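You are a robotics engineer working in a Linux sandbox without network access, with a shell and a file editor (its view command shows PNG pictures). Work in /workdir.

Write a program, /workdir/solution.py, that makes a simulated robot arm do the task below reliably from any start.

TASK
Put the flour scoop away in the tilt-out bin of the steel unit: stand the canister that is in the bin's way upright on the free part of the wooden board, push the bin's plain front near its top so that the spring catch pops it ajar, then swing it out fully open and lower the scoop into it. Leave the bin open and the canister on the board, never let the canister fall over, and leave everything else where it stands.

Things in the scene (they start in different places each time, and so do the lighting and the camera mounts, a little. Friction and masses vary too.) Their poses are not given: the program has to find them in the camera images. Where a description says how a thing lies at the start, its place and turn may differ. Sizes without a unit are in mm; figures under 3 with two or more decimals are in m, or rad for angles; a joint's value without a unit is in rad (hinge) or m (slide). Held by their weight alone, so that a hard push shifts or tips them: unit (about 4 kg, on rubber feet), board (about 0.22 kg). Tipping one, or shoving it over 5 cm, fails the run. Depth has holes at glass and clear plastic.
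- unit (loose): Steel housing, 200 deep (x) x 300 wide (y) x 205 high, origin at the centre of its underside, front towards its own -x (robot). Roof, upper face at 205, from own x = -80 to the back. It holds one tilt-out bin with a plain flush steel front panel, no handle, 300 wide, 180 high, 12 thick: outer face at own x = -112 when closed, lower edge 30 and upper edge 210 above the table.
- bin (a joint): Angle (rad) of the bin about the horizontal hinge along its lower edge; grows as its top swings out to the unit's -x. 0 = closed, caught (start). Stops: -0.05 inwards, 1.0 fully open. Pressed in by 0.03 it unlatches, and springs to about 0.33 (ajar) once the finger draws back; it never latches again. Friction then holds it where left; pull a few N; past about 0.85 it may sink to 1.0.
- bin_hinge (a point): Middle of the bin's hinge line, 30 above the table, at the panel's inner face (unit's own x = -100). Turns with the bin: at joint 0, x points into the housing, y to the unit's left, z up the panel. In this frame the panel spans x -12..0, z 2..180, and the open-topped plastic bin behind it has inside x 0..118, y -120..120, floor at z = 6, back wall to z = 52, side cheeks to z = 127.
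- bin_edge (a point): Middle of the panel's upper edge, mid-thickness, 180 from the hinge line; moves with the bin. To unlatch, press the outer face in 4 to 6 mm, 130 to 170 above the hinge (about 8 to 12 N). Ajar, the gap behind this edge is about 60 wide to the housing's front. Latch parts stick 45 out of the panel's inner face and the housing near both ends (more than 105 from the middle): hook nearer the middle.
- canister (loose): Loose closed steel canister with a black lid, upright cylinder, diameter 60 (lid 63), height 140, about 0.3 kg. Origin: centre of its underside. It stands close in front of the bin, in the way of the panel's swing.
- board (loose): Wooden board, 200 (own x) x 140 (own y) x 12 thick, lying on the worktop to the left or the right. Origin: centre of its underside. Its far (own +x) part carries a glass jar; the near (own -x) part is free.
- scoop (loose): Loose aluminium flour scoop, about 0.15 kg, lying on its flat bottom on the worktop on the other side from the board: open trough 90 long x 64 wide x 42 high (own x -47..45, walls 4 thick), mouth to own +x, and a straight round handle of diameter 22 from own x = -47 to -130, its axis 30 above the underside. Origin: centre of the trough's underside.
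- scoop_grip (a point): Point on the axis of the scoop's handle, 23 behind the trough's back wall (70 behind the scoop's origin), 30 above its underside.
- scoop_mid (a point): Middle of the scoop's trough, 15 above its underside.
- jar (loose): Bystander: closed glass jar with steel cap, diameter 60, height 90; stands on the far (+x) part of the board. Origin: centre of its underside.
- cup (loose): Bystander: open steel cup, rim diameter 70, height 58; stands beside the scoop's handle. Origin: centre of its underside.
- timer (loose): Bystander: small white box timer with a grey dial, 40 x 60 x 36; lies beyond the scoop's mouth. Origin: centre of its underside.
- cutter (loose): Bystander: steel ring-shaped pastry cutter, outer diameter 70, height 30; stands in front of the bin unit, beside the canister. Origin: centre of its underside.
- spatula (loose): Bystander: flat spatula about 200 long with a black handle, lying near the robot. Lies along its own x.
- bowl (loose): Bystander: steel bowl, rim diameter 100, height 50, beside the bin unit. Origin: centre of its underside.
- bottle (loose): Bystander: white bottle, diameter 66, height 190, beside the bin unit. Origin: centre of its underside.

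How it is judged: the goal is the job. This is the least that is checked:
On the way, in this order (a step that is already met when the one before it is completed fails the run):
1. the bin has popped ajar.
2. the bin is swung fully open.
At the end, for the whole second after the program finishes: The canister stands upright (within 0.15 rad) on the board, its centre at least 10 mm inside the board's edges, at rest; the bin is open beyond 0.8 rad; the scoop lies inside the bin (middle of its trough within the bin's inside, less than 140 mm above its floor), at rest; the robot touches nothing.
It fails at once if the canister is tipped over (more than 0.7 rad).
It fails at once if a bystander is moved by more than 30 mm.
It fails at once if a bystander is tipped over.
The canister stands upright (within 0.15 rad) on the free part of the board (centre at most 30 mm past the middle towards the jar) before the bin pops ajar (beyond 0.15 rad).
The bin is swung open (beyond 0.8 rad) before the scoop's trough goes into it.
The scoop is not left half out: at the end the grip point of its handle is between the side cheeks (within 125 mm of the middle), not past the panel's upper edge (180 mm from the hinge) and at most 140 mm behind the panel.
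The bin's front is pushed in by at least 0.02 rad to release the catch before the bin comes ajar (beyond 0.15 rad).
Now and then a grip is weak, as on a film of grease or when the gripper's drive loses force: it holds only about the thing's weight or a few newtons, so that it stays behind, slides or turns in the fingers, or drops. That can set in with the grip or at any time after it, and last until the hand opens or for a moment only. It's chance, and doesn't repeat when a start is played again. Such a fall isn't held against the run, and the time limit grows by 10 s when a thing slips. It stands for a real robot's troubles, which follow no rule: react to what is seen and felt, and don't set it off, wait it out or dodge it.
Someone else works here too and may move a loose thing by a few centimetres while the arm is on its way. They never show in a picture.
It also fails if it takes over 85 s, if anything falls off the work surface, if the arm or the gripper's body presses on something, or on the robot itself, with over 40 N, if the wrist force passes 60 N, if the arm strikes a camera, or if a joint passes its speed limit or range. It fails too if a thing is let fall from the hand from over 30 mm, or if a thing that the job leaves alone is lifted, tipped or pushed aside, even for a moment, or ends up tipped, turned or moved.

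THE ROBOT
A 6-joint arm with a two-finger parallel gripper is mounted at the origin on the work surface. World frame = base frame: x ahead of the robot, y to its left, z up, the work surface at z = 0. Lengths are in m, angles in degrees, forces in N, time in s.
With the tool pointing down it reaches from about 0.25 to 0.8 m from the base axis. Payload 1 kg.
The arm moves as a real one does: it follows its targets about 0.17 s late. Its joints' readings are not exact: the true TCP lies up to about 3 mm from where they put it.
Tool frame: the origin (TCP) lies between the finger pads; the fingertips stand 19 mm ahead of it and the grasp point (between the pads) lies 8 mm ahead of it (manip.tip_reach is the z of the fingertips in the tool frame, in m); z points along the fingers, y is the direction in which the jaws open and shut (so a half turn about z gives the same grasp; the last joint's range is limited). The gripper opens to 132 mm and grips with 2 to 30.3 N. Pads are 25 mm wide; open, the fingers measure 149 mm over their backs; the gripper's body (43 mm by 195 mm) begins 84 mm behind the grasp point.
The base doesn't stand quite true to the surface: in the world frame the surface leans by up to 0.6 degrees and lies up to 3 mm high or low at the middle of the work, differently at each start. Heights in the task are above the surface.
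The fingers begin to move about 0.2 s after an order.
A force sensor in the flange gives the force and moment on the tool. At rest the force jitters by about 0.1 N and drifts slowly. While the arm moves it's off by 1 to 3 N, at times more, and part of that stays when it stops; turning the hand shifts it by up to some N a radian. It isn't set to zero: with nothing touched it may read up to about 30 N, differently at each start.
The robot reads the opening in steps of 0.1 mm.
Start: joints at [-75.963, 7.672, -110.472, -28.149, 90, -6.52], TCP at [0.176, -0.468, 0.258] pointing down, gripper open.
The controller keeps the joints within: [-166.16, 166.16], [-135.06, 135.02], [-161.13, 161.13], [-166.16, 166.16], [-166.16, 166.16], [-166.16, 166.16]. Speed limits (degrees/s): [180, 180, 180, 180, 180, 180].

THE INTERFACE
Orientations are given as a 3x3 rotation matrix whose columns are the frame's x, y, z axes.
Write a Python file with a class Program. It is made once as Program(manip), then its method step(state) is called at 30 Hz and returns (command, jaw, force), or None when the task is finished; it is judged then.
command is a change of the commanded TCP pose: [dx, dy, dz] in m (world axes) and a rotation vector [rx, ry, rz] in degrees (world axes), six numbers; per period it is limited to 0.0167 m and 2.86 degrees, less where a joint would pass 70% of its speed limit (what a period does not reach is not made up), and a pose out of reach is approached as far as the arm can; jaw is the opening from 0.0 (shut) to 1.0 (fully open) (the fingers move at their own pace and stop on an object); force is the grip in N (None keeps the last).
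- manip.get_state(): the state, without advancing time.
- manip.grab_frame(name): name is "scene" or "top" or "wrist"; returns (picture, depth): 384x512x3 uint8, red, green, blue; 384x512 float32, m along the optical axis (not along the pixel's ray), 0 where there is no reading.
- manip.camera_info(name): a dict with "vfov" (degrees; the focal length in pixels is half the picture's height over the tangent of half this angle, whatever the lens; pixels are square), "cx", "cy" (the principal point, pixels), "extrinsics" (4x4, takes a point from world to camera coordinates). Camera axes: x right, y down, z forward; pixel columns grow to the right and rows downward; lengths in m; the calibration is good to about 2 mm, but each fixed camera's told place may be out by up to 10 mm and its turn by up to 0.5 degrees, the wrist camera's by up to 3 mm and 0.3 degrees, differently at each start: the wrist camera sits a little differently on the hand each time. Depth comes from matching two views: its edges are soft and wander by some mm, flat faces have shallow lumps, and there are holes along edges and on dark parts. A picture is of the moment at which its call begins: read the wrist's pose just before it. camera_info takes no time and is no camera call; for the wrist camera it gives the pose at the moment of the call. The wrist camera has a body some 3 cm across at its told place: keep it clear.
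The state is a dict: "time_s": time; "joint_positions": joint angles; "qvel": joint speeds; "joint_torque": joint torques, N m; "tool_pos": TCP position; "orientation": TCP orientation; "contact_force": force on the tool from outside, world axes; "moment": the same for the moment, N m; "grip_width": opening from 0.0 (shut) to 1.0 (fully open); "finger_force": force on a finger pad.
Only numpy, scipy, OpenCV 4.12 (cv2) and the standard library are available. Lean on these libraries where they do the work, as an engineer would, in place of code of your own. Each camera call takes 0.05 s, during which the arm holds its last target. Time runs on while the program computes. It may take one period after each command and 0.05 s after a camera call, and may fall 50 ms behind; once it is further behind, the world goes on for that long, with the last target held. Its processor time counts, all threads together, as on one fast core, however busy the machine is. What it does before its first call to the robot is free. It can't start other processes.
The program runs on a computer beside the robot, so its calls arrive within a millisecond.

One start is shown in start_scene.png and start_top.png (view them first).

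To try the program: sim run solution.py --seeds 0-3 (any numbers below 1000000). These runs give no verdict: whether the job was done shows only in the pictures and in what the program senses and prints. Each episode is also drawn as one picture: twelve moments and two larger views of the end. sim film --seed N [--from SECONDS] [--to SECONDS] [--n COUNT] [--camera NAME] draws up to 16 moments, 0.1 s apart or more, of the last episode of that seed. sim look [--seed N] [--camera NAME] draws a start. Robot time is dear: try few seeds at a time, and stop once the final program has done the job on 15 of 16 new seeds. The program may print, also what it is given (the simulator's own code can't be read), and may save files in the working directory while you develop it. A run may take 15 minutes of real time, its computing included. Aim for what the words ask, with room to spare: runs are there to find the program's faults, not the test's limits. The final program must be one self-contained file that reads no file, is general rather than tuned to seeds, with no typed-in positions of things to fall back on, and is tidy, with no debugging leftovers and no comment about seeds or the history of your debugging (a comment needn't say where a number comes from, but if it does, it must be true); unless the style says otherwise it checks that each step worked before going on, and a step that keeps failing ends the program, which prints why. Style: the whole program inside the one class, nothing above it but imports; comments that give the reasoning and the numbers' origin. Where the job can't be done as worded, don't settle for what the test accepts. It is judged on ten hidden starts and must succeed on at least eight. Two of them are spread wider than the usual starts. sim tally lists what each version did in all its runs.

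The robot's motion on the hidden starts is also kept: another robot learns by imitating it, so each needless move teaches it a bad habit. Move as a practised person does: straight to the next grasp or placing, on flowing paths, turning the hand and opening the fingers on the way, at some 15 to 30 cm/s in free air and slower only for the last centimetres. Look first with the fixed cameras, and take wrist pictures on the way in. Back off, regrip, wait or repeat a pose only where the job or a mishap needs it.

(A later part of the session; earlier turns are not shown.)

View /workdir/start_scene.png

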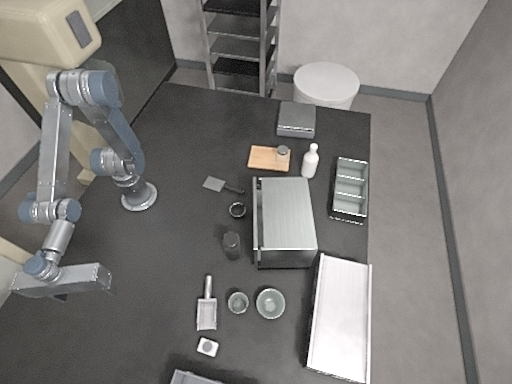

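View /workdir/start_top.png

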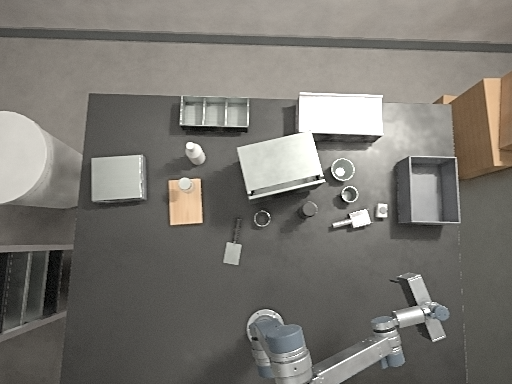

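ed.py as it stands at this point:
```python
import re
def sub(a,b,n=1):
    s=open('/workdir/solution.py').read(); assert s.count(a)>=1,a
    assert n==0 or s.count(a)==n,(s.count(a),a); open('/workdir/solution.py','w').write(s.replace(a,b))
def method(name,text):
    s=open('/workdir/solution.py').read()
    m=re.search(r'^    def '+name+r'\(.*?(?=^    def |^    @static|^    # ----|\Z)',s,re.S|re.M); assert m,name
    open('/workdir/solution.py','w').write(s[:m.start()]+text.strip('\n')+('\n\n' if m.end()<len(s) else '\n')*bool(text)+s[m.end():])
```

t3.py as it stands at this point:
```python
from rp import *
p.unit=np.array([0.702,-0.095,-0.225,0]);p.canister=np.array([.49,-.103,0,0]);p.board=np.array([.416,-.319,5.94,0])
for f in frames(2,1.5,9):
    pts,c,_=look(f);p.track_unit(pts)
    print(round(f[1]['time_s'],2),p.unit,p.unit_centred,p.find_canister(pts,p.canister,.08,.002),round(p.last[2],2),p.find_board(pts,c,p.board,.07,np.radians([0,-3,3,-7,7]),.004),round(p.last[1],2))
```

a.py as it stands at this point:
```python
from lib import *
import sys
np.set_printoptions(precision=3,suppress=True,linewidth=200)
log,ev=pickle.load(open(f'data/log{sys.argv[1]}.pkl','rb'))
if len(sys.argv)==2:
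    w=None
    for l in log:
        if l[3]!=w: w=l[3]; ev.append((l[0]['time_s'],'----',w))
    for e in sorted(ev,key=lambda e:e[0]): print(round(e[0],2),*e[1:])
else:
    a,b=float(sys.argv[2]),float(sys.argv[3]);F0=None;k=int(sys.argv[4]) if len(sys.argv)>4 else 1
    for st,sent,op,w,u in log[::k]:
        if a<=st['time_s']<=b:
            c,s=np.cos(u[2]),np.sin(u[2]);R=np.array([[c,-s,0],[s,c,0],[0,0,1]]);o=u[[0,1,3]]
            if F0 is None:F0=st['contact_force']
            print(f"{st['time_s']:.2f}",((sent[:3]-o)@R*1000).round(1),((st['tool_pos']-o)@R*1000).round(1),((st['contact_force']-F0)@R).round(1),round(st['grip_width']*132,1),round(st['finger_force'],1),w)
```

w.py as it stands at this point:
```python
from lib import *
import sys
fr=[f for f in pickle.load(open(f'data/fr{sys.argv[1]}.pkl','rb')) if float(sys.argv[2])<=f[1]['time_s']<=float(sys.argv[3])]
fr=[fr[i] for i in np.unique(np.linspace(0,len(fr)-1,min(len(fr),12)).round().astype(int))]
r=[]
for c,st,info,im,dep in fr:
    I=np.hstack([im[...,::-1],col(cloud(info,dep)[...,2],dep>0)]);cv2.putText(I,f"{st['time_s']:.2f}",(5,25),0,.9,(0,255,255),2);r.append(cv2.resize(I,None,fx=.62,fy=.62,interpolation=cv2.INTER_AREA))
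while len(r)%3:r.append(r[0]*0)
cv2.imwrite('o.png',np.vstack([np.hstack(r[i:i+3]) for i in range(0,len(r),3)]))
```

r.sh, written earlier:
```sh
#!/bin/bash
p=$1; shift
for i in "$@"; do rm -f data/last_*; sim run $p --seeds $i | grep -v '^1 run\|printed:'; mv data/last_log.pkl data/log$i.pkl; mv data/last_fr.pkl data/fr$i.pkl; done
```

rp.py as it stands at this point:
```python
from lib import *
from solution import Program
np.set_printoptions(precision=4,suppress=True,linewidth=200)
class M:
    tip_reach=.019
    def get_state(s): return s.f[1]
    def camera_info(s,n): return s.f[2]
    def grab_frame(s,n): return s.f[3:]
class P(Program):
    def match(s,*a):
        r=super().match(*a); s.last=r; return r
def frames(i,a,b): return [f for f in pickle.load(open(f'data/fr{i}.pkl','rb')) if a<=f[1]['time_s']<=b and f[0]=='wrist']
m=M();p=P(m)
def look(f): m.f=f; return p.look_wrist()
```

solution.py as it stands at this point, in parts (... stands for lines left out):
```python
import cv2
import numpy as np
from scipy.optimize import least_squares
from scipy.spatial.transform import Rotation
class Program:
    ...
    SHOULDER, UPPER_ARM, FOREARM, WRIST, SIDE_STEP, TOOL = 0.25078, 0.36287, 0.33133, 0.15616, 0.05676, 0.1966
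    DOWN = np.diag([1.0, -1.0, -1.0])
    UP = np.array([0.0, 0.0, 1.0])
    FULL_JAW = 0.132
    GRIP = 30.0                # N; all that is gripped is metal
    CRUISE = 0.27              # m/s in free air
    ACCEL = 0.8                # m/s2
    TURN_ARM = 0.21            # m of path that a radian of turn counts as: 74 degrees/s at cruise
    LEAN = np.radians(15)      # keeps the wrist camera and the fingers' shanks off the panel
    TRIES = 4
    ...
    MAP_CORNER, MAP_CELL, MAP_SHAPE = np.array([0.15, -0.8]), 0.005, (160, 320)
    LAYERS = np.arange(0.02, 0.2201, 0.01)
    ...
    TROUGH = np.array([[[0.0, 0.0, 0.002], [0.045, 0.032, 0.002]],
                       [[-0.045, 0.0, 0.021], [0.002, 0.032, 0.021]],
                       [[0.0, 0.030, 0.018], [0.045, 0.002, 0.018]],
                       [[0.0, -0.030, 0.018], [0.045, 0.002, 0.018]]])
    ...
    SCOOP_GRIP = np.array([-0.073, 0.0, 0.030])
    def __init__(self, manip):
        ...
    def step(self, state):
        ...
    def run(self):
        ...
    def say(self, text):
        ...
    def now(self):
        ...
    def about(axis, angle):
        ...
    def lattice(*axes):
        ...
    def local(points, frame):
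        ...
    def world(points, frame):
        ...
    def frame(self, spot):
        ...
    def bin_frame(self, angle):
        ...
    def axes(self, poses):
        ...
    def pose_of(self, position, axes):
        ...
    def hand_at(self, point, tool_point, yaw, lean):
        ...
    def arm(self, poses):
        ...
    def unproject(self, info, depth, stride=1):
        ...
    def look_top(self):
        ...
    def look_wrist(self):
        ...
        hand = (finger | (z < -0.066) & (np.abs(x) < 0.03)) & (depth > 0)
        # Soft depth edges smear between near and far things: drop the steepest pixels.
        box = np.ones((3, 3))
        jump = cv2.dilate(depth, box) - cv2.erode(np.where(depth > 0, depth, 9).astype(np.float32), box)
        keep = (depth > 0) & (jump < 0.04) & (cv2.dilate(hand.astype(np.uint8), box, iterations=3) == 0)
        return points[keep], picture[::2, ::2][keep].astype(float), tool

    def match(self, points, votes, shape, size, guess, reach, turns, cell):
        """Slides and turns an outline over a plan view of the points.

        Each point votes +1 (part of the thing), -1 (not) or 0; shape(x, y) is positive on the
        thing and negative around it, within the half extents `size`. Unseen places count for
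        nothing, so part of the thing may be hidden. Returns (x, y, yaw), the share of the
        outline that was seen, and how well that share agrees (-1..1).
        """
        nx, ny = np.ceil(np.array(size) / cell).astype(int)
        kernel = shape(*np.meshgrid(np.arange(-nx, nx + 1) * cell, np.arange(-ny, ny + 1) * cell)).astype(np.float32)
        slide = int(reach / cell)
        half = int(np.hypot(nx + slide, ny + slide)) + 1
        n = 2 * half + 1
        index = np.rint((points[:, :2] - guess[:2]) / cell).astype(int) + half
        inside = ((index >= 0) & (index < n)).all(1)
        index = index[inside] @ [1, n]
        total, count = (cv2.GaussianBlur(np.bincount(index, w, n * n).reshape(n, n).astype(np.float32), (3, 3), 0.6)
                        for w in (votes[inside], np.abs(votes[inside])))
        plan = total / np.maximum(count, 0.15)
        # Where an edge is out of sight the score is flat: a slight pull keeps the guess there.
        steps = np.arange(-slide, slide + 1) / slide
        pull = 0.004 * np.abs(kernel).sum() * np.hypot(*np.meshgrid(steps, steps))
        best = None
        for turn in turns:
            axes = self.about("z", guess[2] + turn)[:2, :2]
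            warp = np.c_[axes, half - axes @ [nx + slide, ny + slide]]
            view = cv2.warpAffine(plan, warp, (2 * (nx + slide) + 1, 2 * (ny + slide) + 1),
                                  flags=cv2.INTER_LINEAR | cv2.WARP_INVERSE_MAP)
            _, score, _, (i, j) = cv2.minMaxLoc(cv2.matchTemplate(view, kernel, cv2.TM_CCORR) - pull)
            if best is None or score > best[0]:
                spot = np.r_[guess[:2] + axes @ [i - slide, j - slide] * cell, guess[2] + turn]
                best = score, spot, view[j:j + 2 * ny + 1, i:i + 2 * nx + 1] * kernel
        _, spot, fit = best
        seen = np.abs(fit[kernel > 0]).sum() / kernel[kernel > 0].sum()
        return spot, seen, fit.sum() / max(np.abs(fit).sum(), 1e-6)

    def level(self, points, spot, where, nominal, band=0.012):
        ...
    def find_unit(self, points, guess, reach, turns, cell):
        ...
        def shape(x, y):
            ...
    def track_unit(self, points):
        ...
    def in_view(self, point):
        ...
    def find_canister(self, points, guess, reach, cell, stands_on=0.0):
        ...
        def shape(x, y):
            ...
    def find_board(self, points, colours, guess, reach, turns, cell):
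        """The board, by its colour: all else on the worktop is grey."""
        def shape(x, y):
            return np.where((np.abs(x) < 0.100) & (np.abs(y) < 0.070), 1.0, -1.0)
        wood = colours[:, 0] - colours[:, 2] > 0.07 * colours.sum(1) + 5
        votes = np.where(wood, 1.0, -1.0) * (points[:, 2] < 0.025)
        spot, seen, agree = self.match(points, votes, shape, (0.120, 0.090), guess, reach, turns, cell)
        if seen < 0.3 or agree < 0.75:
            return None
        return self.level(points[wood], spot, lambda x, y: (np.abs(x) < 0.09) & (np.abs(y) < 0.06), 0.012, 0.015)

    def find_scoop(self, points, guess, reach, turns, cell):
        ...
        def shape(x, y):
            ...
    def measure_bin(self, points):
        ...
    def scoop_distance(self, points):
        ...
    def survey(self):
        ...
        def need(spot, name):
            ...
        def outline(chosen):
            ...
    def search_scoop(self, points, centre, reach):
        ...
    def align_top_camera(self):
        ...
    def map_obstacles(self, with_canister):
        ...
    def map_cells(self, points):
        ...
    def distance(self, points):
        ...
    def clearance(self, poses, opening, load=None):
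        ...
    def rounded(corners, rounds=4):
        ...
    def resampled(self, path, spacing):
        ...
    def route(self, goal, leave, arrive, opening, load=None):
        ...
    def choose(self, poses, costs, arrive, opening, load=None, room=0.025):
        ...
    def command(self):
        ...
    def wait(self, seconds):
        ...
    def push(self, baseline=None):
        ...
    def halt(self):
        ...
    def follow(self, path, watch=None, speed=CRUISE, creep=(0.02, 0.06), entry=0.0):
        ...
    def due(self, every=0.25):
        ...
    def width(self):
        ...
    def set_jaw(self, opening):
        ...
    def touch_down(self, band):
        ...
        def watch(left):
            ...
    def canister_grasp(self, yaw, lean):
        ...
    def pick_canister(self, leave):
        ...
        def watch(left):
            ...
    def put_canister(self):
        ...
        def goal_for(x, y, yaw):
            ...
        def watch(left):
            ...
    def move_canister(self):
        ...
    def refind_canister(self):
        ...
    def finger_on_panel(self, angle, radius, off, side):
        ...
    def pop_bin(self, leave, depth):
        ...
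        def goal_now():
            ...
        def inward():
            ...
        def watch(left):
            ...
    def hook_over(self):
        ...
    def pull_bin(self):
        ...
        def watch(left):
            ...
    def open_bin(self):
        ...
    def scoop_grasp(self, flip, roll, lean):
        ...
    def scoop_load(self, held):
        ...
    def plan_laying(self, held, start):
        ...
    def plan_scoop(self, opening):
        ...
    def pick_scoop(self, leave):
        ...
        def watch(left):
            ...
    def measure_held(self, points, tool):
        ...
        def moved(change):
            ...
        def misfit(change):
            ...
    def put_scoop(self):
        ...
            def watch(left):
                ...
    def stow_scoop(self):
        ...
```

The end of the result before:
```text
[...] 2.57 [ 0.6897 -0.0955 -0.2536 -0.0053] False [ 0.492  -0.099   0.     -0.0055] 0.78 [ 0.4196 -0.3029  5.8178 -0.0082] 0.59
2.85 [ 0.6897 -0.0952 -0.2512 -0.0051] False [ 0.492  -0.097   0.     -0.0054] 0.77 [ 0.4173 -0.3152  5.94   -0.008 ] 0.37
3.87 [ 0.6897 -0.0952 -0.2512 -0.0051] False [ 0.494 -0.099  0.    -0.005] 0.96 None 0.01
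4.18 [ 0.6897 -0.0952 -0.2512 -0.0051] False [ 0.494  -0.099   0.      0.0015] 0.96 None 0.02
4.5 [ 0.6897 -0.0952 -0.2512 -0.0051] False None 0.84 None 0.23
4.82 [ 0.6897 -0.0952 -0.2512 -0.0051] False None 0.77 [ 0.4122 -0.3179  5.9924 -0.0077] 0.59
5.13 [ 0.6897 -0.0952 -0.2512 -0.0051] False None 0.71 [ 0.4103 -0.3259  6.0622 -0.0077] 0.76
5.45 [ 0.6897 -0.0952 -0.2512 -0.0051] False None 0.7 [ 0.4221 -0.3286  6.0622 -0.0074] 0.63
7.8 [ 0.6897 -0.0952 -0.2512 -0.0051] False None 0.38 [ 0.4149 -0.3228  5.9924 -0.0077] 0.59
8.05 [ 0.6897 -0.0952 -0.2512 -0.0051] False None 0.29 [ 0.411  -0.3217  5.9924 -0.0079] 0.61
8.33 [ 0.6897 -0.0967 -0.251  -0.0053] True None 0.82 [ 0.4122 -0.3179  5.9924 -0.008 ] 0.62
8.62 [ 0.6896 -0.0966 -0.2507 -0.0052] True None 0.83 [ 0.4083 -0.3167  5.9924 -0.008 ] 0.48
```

```bash
cd /workdir; cat > e3.py <<'E'
from ed import *
sub("def match(self, points, votes, shape, size, guess, reach, turns, cell):","def match(self, points, votes, shape, size, guess, reach, turns, cell, hidden=0.0):")
sub('''nothing, so part of the thing may be hidden. Returns''','''nothing, which draws the outline towards what is seen: `hidden` (0..1) takes that pull away
        for a thing that is partly out of sight. Returns''')
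sub('''            _, score, _, (i, j) = cv2.minMaxLoc(cv2.matchTemplate(view, kernel, cv2.TM_CCORR) - pull)
''','''            scores = cv2.matchTemplate(view, kernel, cv2.TM_CCORR) - pull
            if hidden:
                scores -= hidden * cv2.matchTemplate(np.abs(view), np.abs(kernel), cv2.TM_CCORR)
            _, score, _, (i, j) = cv2.minMaxLoc(scores)
''')
sub("(0.120, 0.090), guess, reach, turns, cell)","(0.120, 0.090), guess, reach, turns, cell, 0.75)")
E
python3 e3.py; sed -i 's/def match(s,\*a)/def match(s,*a)/' rp.py; python3 t3.py | cut -d'[' -f3- | tail -15;  ./r.sh dev.py 2; python3 a.py 2 | tail -32
```

```text
 0.411  -0.3217  5.9924 -0.0078] 0.87
 0.492  -0.097   0.     -0.0051] 0.89 [ 0.411  -0.3217  5.9924 -0.0081] 0.83
 0.49   -0.099   0.     -0.0053] 0.88 [ 0.4112 -0.322   6.0622 -0.0083] 0.74
 0.492  -0.099   0.     -0.0055] 0.78 [ 0.416  -0.319   5.9924 -0.0082] 0.54
 0.492  -0.097   0.     -0.0054] 0.77 [ 0.416  -0.319   5.9924 -0.008 ] 0.36
 0.494 -0.099  0.    -0.005] 0.96 None 0.0
 0.494  -0.099   0.      0.0015] 0.96 None 0.01

 0.411  -0.3217  5.9924 -0.0077] 0.59
 0.4099 -0.3255  5.9924 -0.0077] 0.77
 0.4187 -0.324   5.9924 -0.0073] 0.63
 0.4149 -0.3228  5.9924 -0.0077] 0.59
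 0.411  -0.3217  5.9924 -0.0079] 0.61
 0.411  -0.3217  5.9924 -0.008 ] 0.62
 0.4083 -0.3167  5.9924 -0.008 ] 0.48
seed 2: ran (21.91 s, 0.23 s of it while the program computed)
  peaks (forces smoothed over 0.04 s; joint_speed as a share of its limit): {'wrist_N': 11.83, 'joint_speed': 0.31}
      6.5 s: the canister is on the board
     10.9 s: the bin is ajar at 0.33 rad
     12.7 s: the bin is open at 0.98 rad
     20.5 s: done
seed 2 drawn, picture: /workdir/pics/film_20_2.png
3.89 ---- put_canister/follow
3.94 find_board [ 0.417 -0.33   6.061] 0.0 0.99
4.26 find_board [ 0.409 -0.325  5.939] 0.01 0.97
4.58 find_board [ 0.415 -0.322  5.992] 0.27 0.99
4.89 find_board [ 0.411 -0.321  5.992] 0.72 0.94
5.21 find_board [ 0.414 -0.325  6.044] 0.62 0.94
6.14 ---- put_canister/set_jaw/wait
6.44 ---- put_canister/set_jaw
6.51 ---- pop_bin/follow
9.47 ---- pop_bin
9.81 ---- hook_over/follow
10.88 ---- pull_bin/follow
10.93 bin 0.33338298445835396
12.66 ---- pick_scoop/follow
12.71 bin 0.9845506183550983
14.18 find_scoop [0.519 0.366 0.227] 0.47 0.86
14.46 find_scoop [0.517 0.368 0.314] 0.68 0.87
14.74 find_scoop [0.519 0.366 0.314] 0.79 0.86
15.03 find_scoop [0.517 0.366 0.349] 0.87 0.86
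15.59 ---- pick_scoop/set_jaw/wait
15.89 ---- pick_scoop/set_jaw
15.96 ---- put_scoop/follow
16.44 held (array([ 1.4, -0. ,  7.7]), 25.6)
16.86 held (array([ 1.8, -0. ,  7.8]), 25.3)
17.27 held (array([ 1.8, -0. ,  8. ]), 25.0)
17.69 held (array([ 1.7, -0. ,  8.2]), 25.7)
18.11 held (array([ 1.5, -0. ,  7.7]), 25.7)
18.52 held (array([ 1.9, -0. ,  7.9]), 25.1)
19.49 ---- put_scoop/set_jaw/wait
19.82 ---- put_scoop/set_jaw
19.86 ---- put_scoop/follow
20.52 ----
```

View /workdir/pics/film_20_2.png

```bash
cd /workdir; python3 a.py 2 9.2 13 2;python3 a.py 2 18.8 20.6 2; python3 w.py 2 10 21
```

View /workdir/o.png

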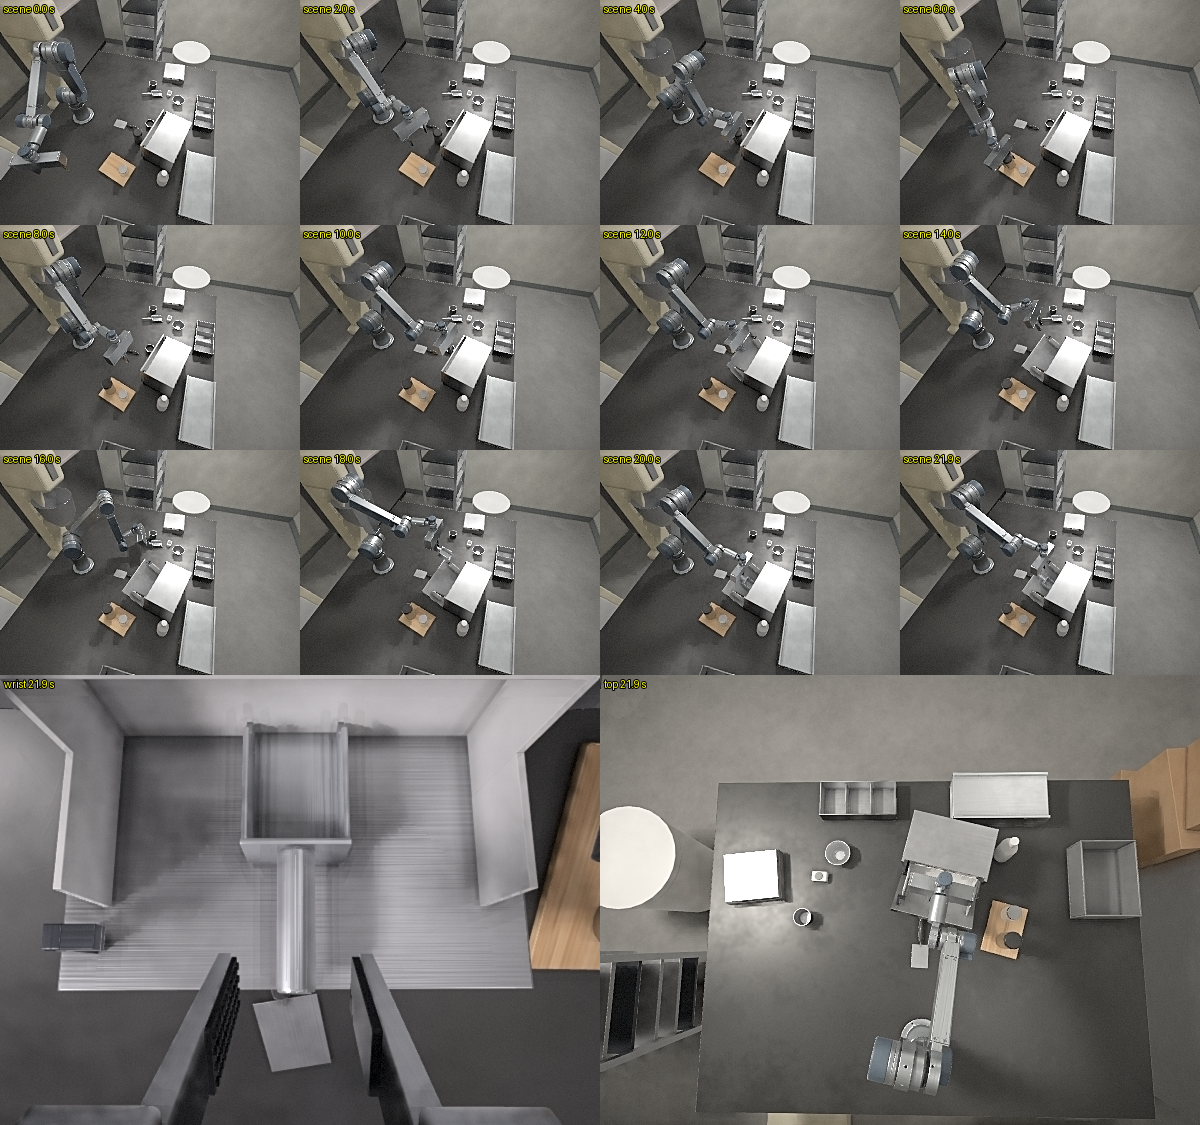

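```text
9.21 [-127.    -0.   200.1] [-131.2   -1.2  201.3] [0. 0. 0.] 0.4 0.0 pop_bin/follow
9.28 [-125.7   -0.   200.1] [-129.7   -0.9  201.2] [0.5 0.3 0.2] 0.4 0.0 pop_bin/follow
9.34 [-124.3   -0.   200.1] [-128.3   -0.6  201. ] [-0.   1.   1.3] 0.4 0.0 pop_bin/follow
9.41 [-123.    -0.   200.1] [-126.9   -0.4  200.9] [-0.8  0.7  1.2] 0.4 0.0 pop_bin/follow
9.47 [-121.7   -0.   200.1] [-125.7   -0.4  200.7] [-8.1 -0.4  6.4] 0.4 4.1 pop_bin
9.54 [-120.3   -0.   200.1] [-124.6   -0.3  200.7] [-10.2  -1.6   6.7] 0.4 4.9 pop_bin
9.61 [-119.    -0.   200.1] [-123.4   -0.3  200.8] [-10.2  -0.9   7.5] 0.4 5.0 pop_bin
9.68 [-118.8   -0.   200.1] [-122.    -0.3  200.9] [-10.4  -0.5   7.8] 0.4 5.0 pop_bin
9.74 [-118.8   -0.   200.1] [-120.7   -0.3  201. ] [-8.9 -1.5  6.6] 0.4 4.8 pop_bin
9.81 [-119.9   -0.   200.1] [-119.9   -0.2  201. ] [-9.8 -1.3  6.5] 0.4 4.7 hook_over/follow
9.88 [-123.8   -0.   200.1] [-119.4   -0.2  201. ] [-9.4 -1.5  6.3] 0.4 4.6 hook_over/follow
9.94 [-131.6   -0.   200.1] [-119.5   -0.2  201. ] [-9.3 -1.6  6.6] 0.4 4.6 hook_over/follow
10.01 [-142.1   -0.   200.1] [-120.2   -0.2  200.7] [-3.9  0.4  5.3] 0.4 1.9 hook_over/follow
10.07 [-152.7   -0.   200.3] [-124.6   -0.3  200.1] [-0.2  0.1  2.5] 0.4 0.8 hook_over/follow
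10.14 [-163.1   -0.   202.4] [-133.    -0.4  199. ] [0.2 0.7 0.5] 0.4 0.2 hook_over/follow
10.21 [-171.8   -0.   208.1] [-143.    -0.3  198.5] [0.4 0.1 0.6] 0.4 0.0 hook_over/follow
10.28 [-177.    -0.   217.1] [-153.1   -0.3  199.5] [ 0.9  0.2 -0.1] 0.4 0.0 hook_over/follow
10.34 [-178.8   -0.   227.6] [-162.3   -0.2  203. ] [-0.6  0.9 -0.2] 0.4 0.4 hook_over/follow
10.41 [-178.3   -0.   238.2] [-169.8   -0.1  208.8] [-1.1  0.1 -1.6] 0.4 0.7 hook_over/follow
10.47 [-175.8   -0.   248.2] [-174.5   -0.1  217. ] [-2.3  0.  -3.3] 0.4 0.9 hook_over/follow
10.54 [-170.4   -0.   254.4] [-176.9   -0.1  226.3] [ 0.   1.  -0.1] 0.4 0.0 hook_over/follow
10.61 [-161.9   -0.   255.6] [-176.9   -0.1  235.5] [ 0.1  0.1 -0.6] 0.4 0.0 hook_over/follow
10.68 [-152.2   -0.   253.5] [-173.5    0.1  244.2] [0.2 2.1 0.3] 0.4 0.0 hook_over/follow
10.74 [-145.6   -0.   252.1] [-167.4    0.4  250.9] [0.3 0.7 1.2] 0.4 0.0 hook_over/follow
10.81 [-142.7   -0.   251.5] [-159.8    0.8  254.5] [-0.1  0.7  1.2] 0.4 0.0 hook_over/follow
10.88 [-141.9   -0.   250.3] [-152.8    1.1  254.4] [-0.9  0.4  1.1] 0.4 0.0 pull_bin/follow
10.99 [-140.8   -0.   246.5] [-145.7    1.4  251.8] [0.9 0.1 0.9] 0.4 0.0 pull_bin/follow
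11.06 [-138.6   -0.   239.2] [-144.2    1.5  250.5] [-0.1  0.5  1.5] 0.4 0.0 pull_bin/follow
11.12 [-135.9   -0.   231. ] [-142.9    1.6  248.3] [-0.7  0.9  2.4] 0.4 0.0 pull_bin/follow
11.19 [-133.1    0.   222.8] [-140.7    1.5  244.4] [-0.7  0.   2.6] 0.4 0.0 pull_bin/follow
11.26 [-130.6    0.   214.6] [-138.1    1.1  237.9] [0.6 1.1 1.4] 0.4 0.0 pull_bin/follow
11.32 [-130.4    0.   207.1] [-135.4    0.7  230. ] [-0.9 -0.5  0.8] 0.4 0.0 pull_bin/follow
11.39 [-137.1   -0.   203.3] [-132.8    0.5  222. ] [-0.5 -0.5  0.9] 0.4 0.0 pull_bin/follow
11.46 [-145.3   -0.   200.4] [-130.7    0.4  215.5] [0.6 1.  1.6] 0.4 0.0 pull_bin/follow
11.53 [-153.4   -0.   197.3] [-132.3    0.3  210. ] [ 1.1  0.6 -0.3] 0.4 0.0 pull_bin/follow
11.59 [-161.3    0.   193.8] [-137.7    0.1  204.5] [1.5 1.3 0.4] 0.4 0.0 pull_bin/follow
11.66 [-169.    -0.   189.8] [-144.3   -0.2  199.7] [2.4 1.6 5.1] 0.4 1.6 pull_bin/follow
11.72 [-176.4   -0.   185.4] [-150.9   -0.3  197. ] [2.7 3.8 6.2] 0.4 1.7 pull_bin/follow
11.79 [-183.7   -0.   180.6] [-158.2   -0.5  193.7] [2.9 4.  6.1] 0.4 1.8 pull_bin/follow
11.86 [-190.6   -0.   175.5] [-165.8   -0.9  189.6] [2.6 3.6 4.5] 0.4 1.7 pull_bin/follow
11.93 [-197.3   -0.   169.9] [-173.2   -1.2  185.1] [2.1 3.7 5.2] 0.4 1.6 pull_bin/follow
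11.99 [-203.6    0.   164. ] [-180.4   -1.5  180.1] [2.1 3.4 5.4] 0.4 1.5 pull_bin/follow
12.06 [-209.6    0.   157.7] [-187.4   -1.7  175.3] [3.6 2.6 0.4] 0.4 1.4 pull_bin/follow
12.12 [-215.2    0.   151.3] [-193.8   -2.   171.1] [ 4.5  1.8 -0.5] 0.4 1.2 pull_bin/follow
12.19 [-218.8    0.   146.6] [-199.8   -2.1  166. ] [5.  0.9 1.9] 0.4 1.2 pull_bin/follow
12.26 [-220.4    0.   144.5] [-205.6   -2.   160. ] [3.8 0.7 1.4] 0.4 1.2 pull_bin/follow
12.32 [-221.6    0.   142.9] [-210.8   -2.1  154. ] [2.6 1.4 1.7] 0.4 0.9 pull_bin/follow
12.39 [-222.7    0.   141.2] [-214.6   -2.1  149.5] [1.7 1.1 1.4] 0.4 0.6 pull_bin/follow
12.46 [-223.9    0.   139.6] [-217.3   -2.1  146.4] [ 2.2 -0.1  1.6] 0.4 0.4 pull_bin/follow
12.53 [-224.9    0.   138.2] [-219.5   -1.8  144.2] [ 1.9 -0.7  1. ] 0.4 0.3 pull_bin/follow
12.59 [-225.7    0.   137.1] [-221.3   -1.3  142.3] [ 0.8 -0.9  0.4] 0.4 0.3 pull_bin/follow
12.66 [-225.8    0.   138.1] [-222.9   -0.9  140.5] [ 1.3 -0.4  2. ] 0.4 0.2 pick_scoop/follow
12.82 [-225.8    0.   142. ] [-224.    -0.6  139.1] [ 2.1 -0.9  5.1] 0.4 2.0 pick_scoop/follow
12.89 [-225.8    0.   149.8] [-224.1   -0.6  139.1] [ 2.7 -0.8  5.4] 0.4 2.3 pick_scoop/follow
12.96 [-225.8    0.   161.1] [-224.8   -0.6  139.6] [8.5 0.4 2.2] 0.4 2.4 pick_scoop/follow
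18.86 [-202.4    0.   149.4] [-206.9   -0.1  188.9] [0. 0. 0.] 21.6 30.0 put_scoop/follow
18.93 [-201.7    0.   144.5] [-204.7   -0.2  174. ] [-0.1 -0.8 -0.9] 21.6 30.0 put_scoop/follow
18.99 [-201.4    0.   142.3] [-203.2   -0.2  162.4] [ 0.5  0.  -0.8] 21.6 30.0 put_scoop/follow
19.06 [-201.1    0.   140.7] [-202.    -0.2  154.2] [-1.2 -1.3 -0. ] 21.6 30.0 put_scoop/follow
19.12 [-200.9    0.   139. ] [-201.1   -0.2  149.1] [ 0.1 -1.6  0.8] 21.6 30.0 put_scoop/follow
19.19 [-200.6    0.   137.4] [-200.5   -0.2  145.9] [-0.4 -1.   0.7] 21.6 30.0 put_scoop/follow
19.26 [-200.4    0.   135.7] [-200.2   -0.2  143.5] [-0.8 -1.7  1.3] 21.6 30.0 put_scoop/follow
19.32 [-200.1    0.   134.1] [-200.    -0.2  141.3] [-0.5 -0.7  1.1] 21.6 30.0 put_scoop/follow
19.39 [-199.9    0.   132.7] [-199.9   -0.2  139.2] [-0.2 -0.9  0.5] 21.6 30.0 put_scoop/follow
19.46 [-199.7    0.   131.5] [-199.1   -0.1  137.7] [ 1.4 -0.6  3.4] 21.6 30.0 put_scoop/follow
19.52 [-198.6   -0.1  137.2] [-198.2   -0.1  136.7] [ 1.6 -1.3  6.9] 21.6 30.0 put_scoop/set_jaw/wait
19.59 [-198.6   -0.1  137.2] [-197.9   -0.1  136.3] [ 1.7 -1.6  8.5] 21.6 30.0 put_scoop/set_jaw/wait
19.66 [-198.6   -0.1  137.2] [-197.9   -0.1  136.3] [ 3.5 -1.   7.5] 21.6 30.0 put_scoop/set_jaw/wait
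19.73 [-198.6   -0.1  137.2] [-198.9   -0.2  135.6] [-0.6 -2.1  2. ] 24.2 0.0 put_scoop/set_jaw/wait
19.79 [-198.6   -0.1  137.2] [-200.1   -0.3  134.9] [-0.3 -0.6  2.2] 36.3 0.0 put_scoop/set_jaw/wait
19.86 [-198.4   -0.1  138.3] [-200.2   -0.4  134.8] [-0.2 -1.3  2. ] 42.8 0.0 put_scoop/follow
19.93 [-198.    -0.1  142.2] [-200.4   -0.4  134.7] [-0.4 -0.7  1.9] 44.5 0.0 put_scoop/follow
19.99 [-197.1   -0.1  149.9] [-200.6   -0.4  135.1] [-0.1 -1.2  1.2] 44.9 0.0 put_scoop/follow
20.06 [-195.8   -0.1  161.1] [-200.2   -0.4  137.7] [-1.  -1.3  1.3] 44.9 0.0 put_scoop/follow
20.12 [-194.    -0.1  175.9] [-199.2   -0.4  143.4] [-0.4 -1.3  0.6] 45.1 0.0 put_scoop/follow
20.19 [-192.    -0.1  192.7] [-197.9   -0.4  152.2] [-0.1 -0.6  1.3] 45.1 0.0 put_scoop/follow
20.26 [-190.4   -0.1  206.4] [-196.4   -0.4  163.8] [-0.4 -0.5  1.5] 45.1 0.0 put_scoop/follow
20.32 [-189.2   -0.1  216.6] [-194.3   -0.3  178.1] [ 0.9 -2.4  2. ] 45.1 0.0 put_scoop/follow
20.39 [-188.5   -0.1  223.2] [-191.8   -0.3  192.9] [-0.2 -0.5  1.2] 45.1 0.0 put_scoop/follow
20.46 [-188.1   -0.1  226.1] [-189.8   -0.2  205.8] [-1.   0.   3.1] 45.1 0.0 put_scoop/follow
20.52 [-188.1   -0.1  226.6] [-188.5   -0.2  215.5] [-1.4 -1.4  0.9] 45.1 0.0
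```

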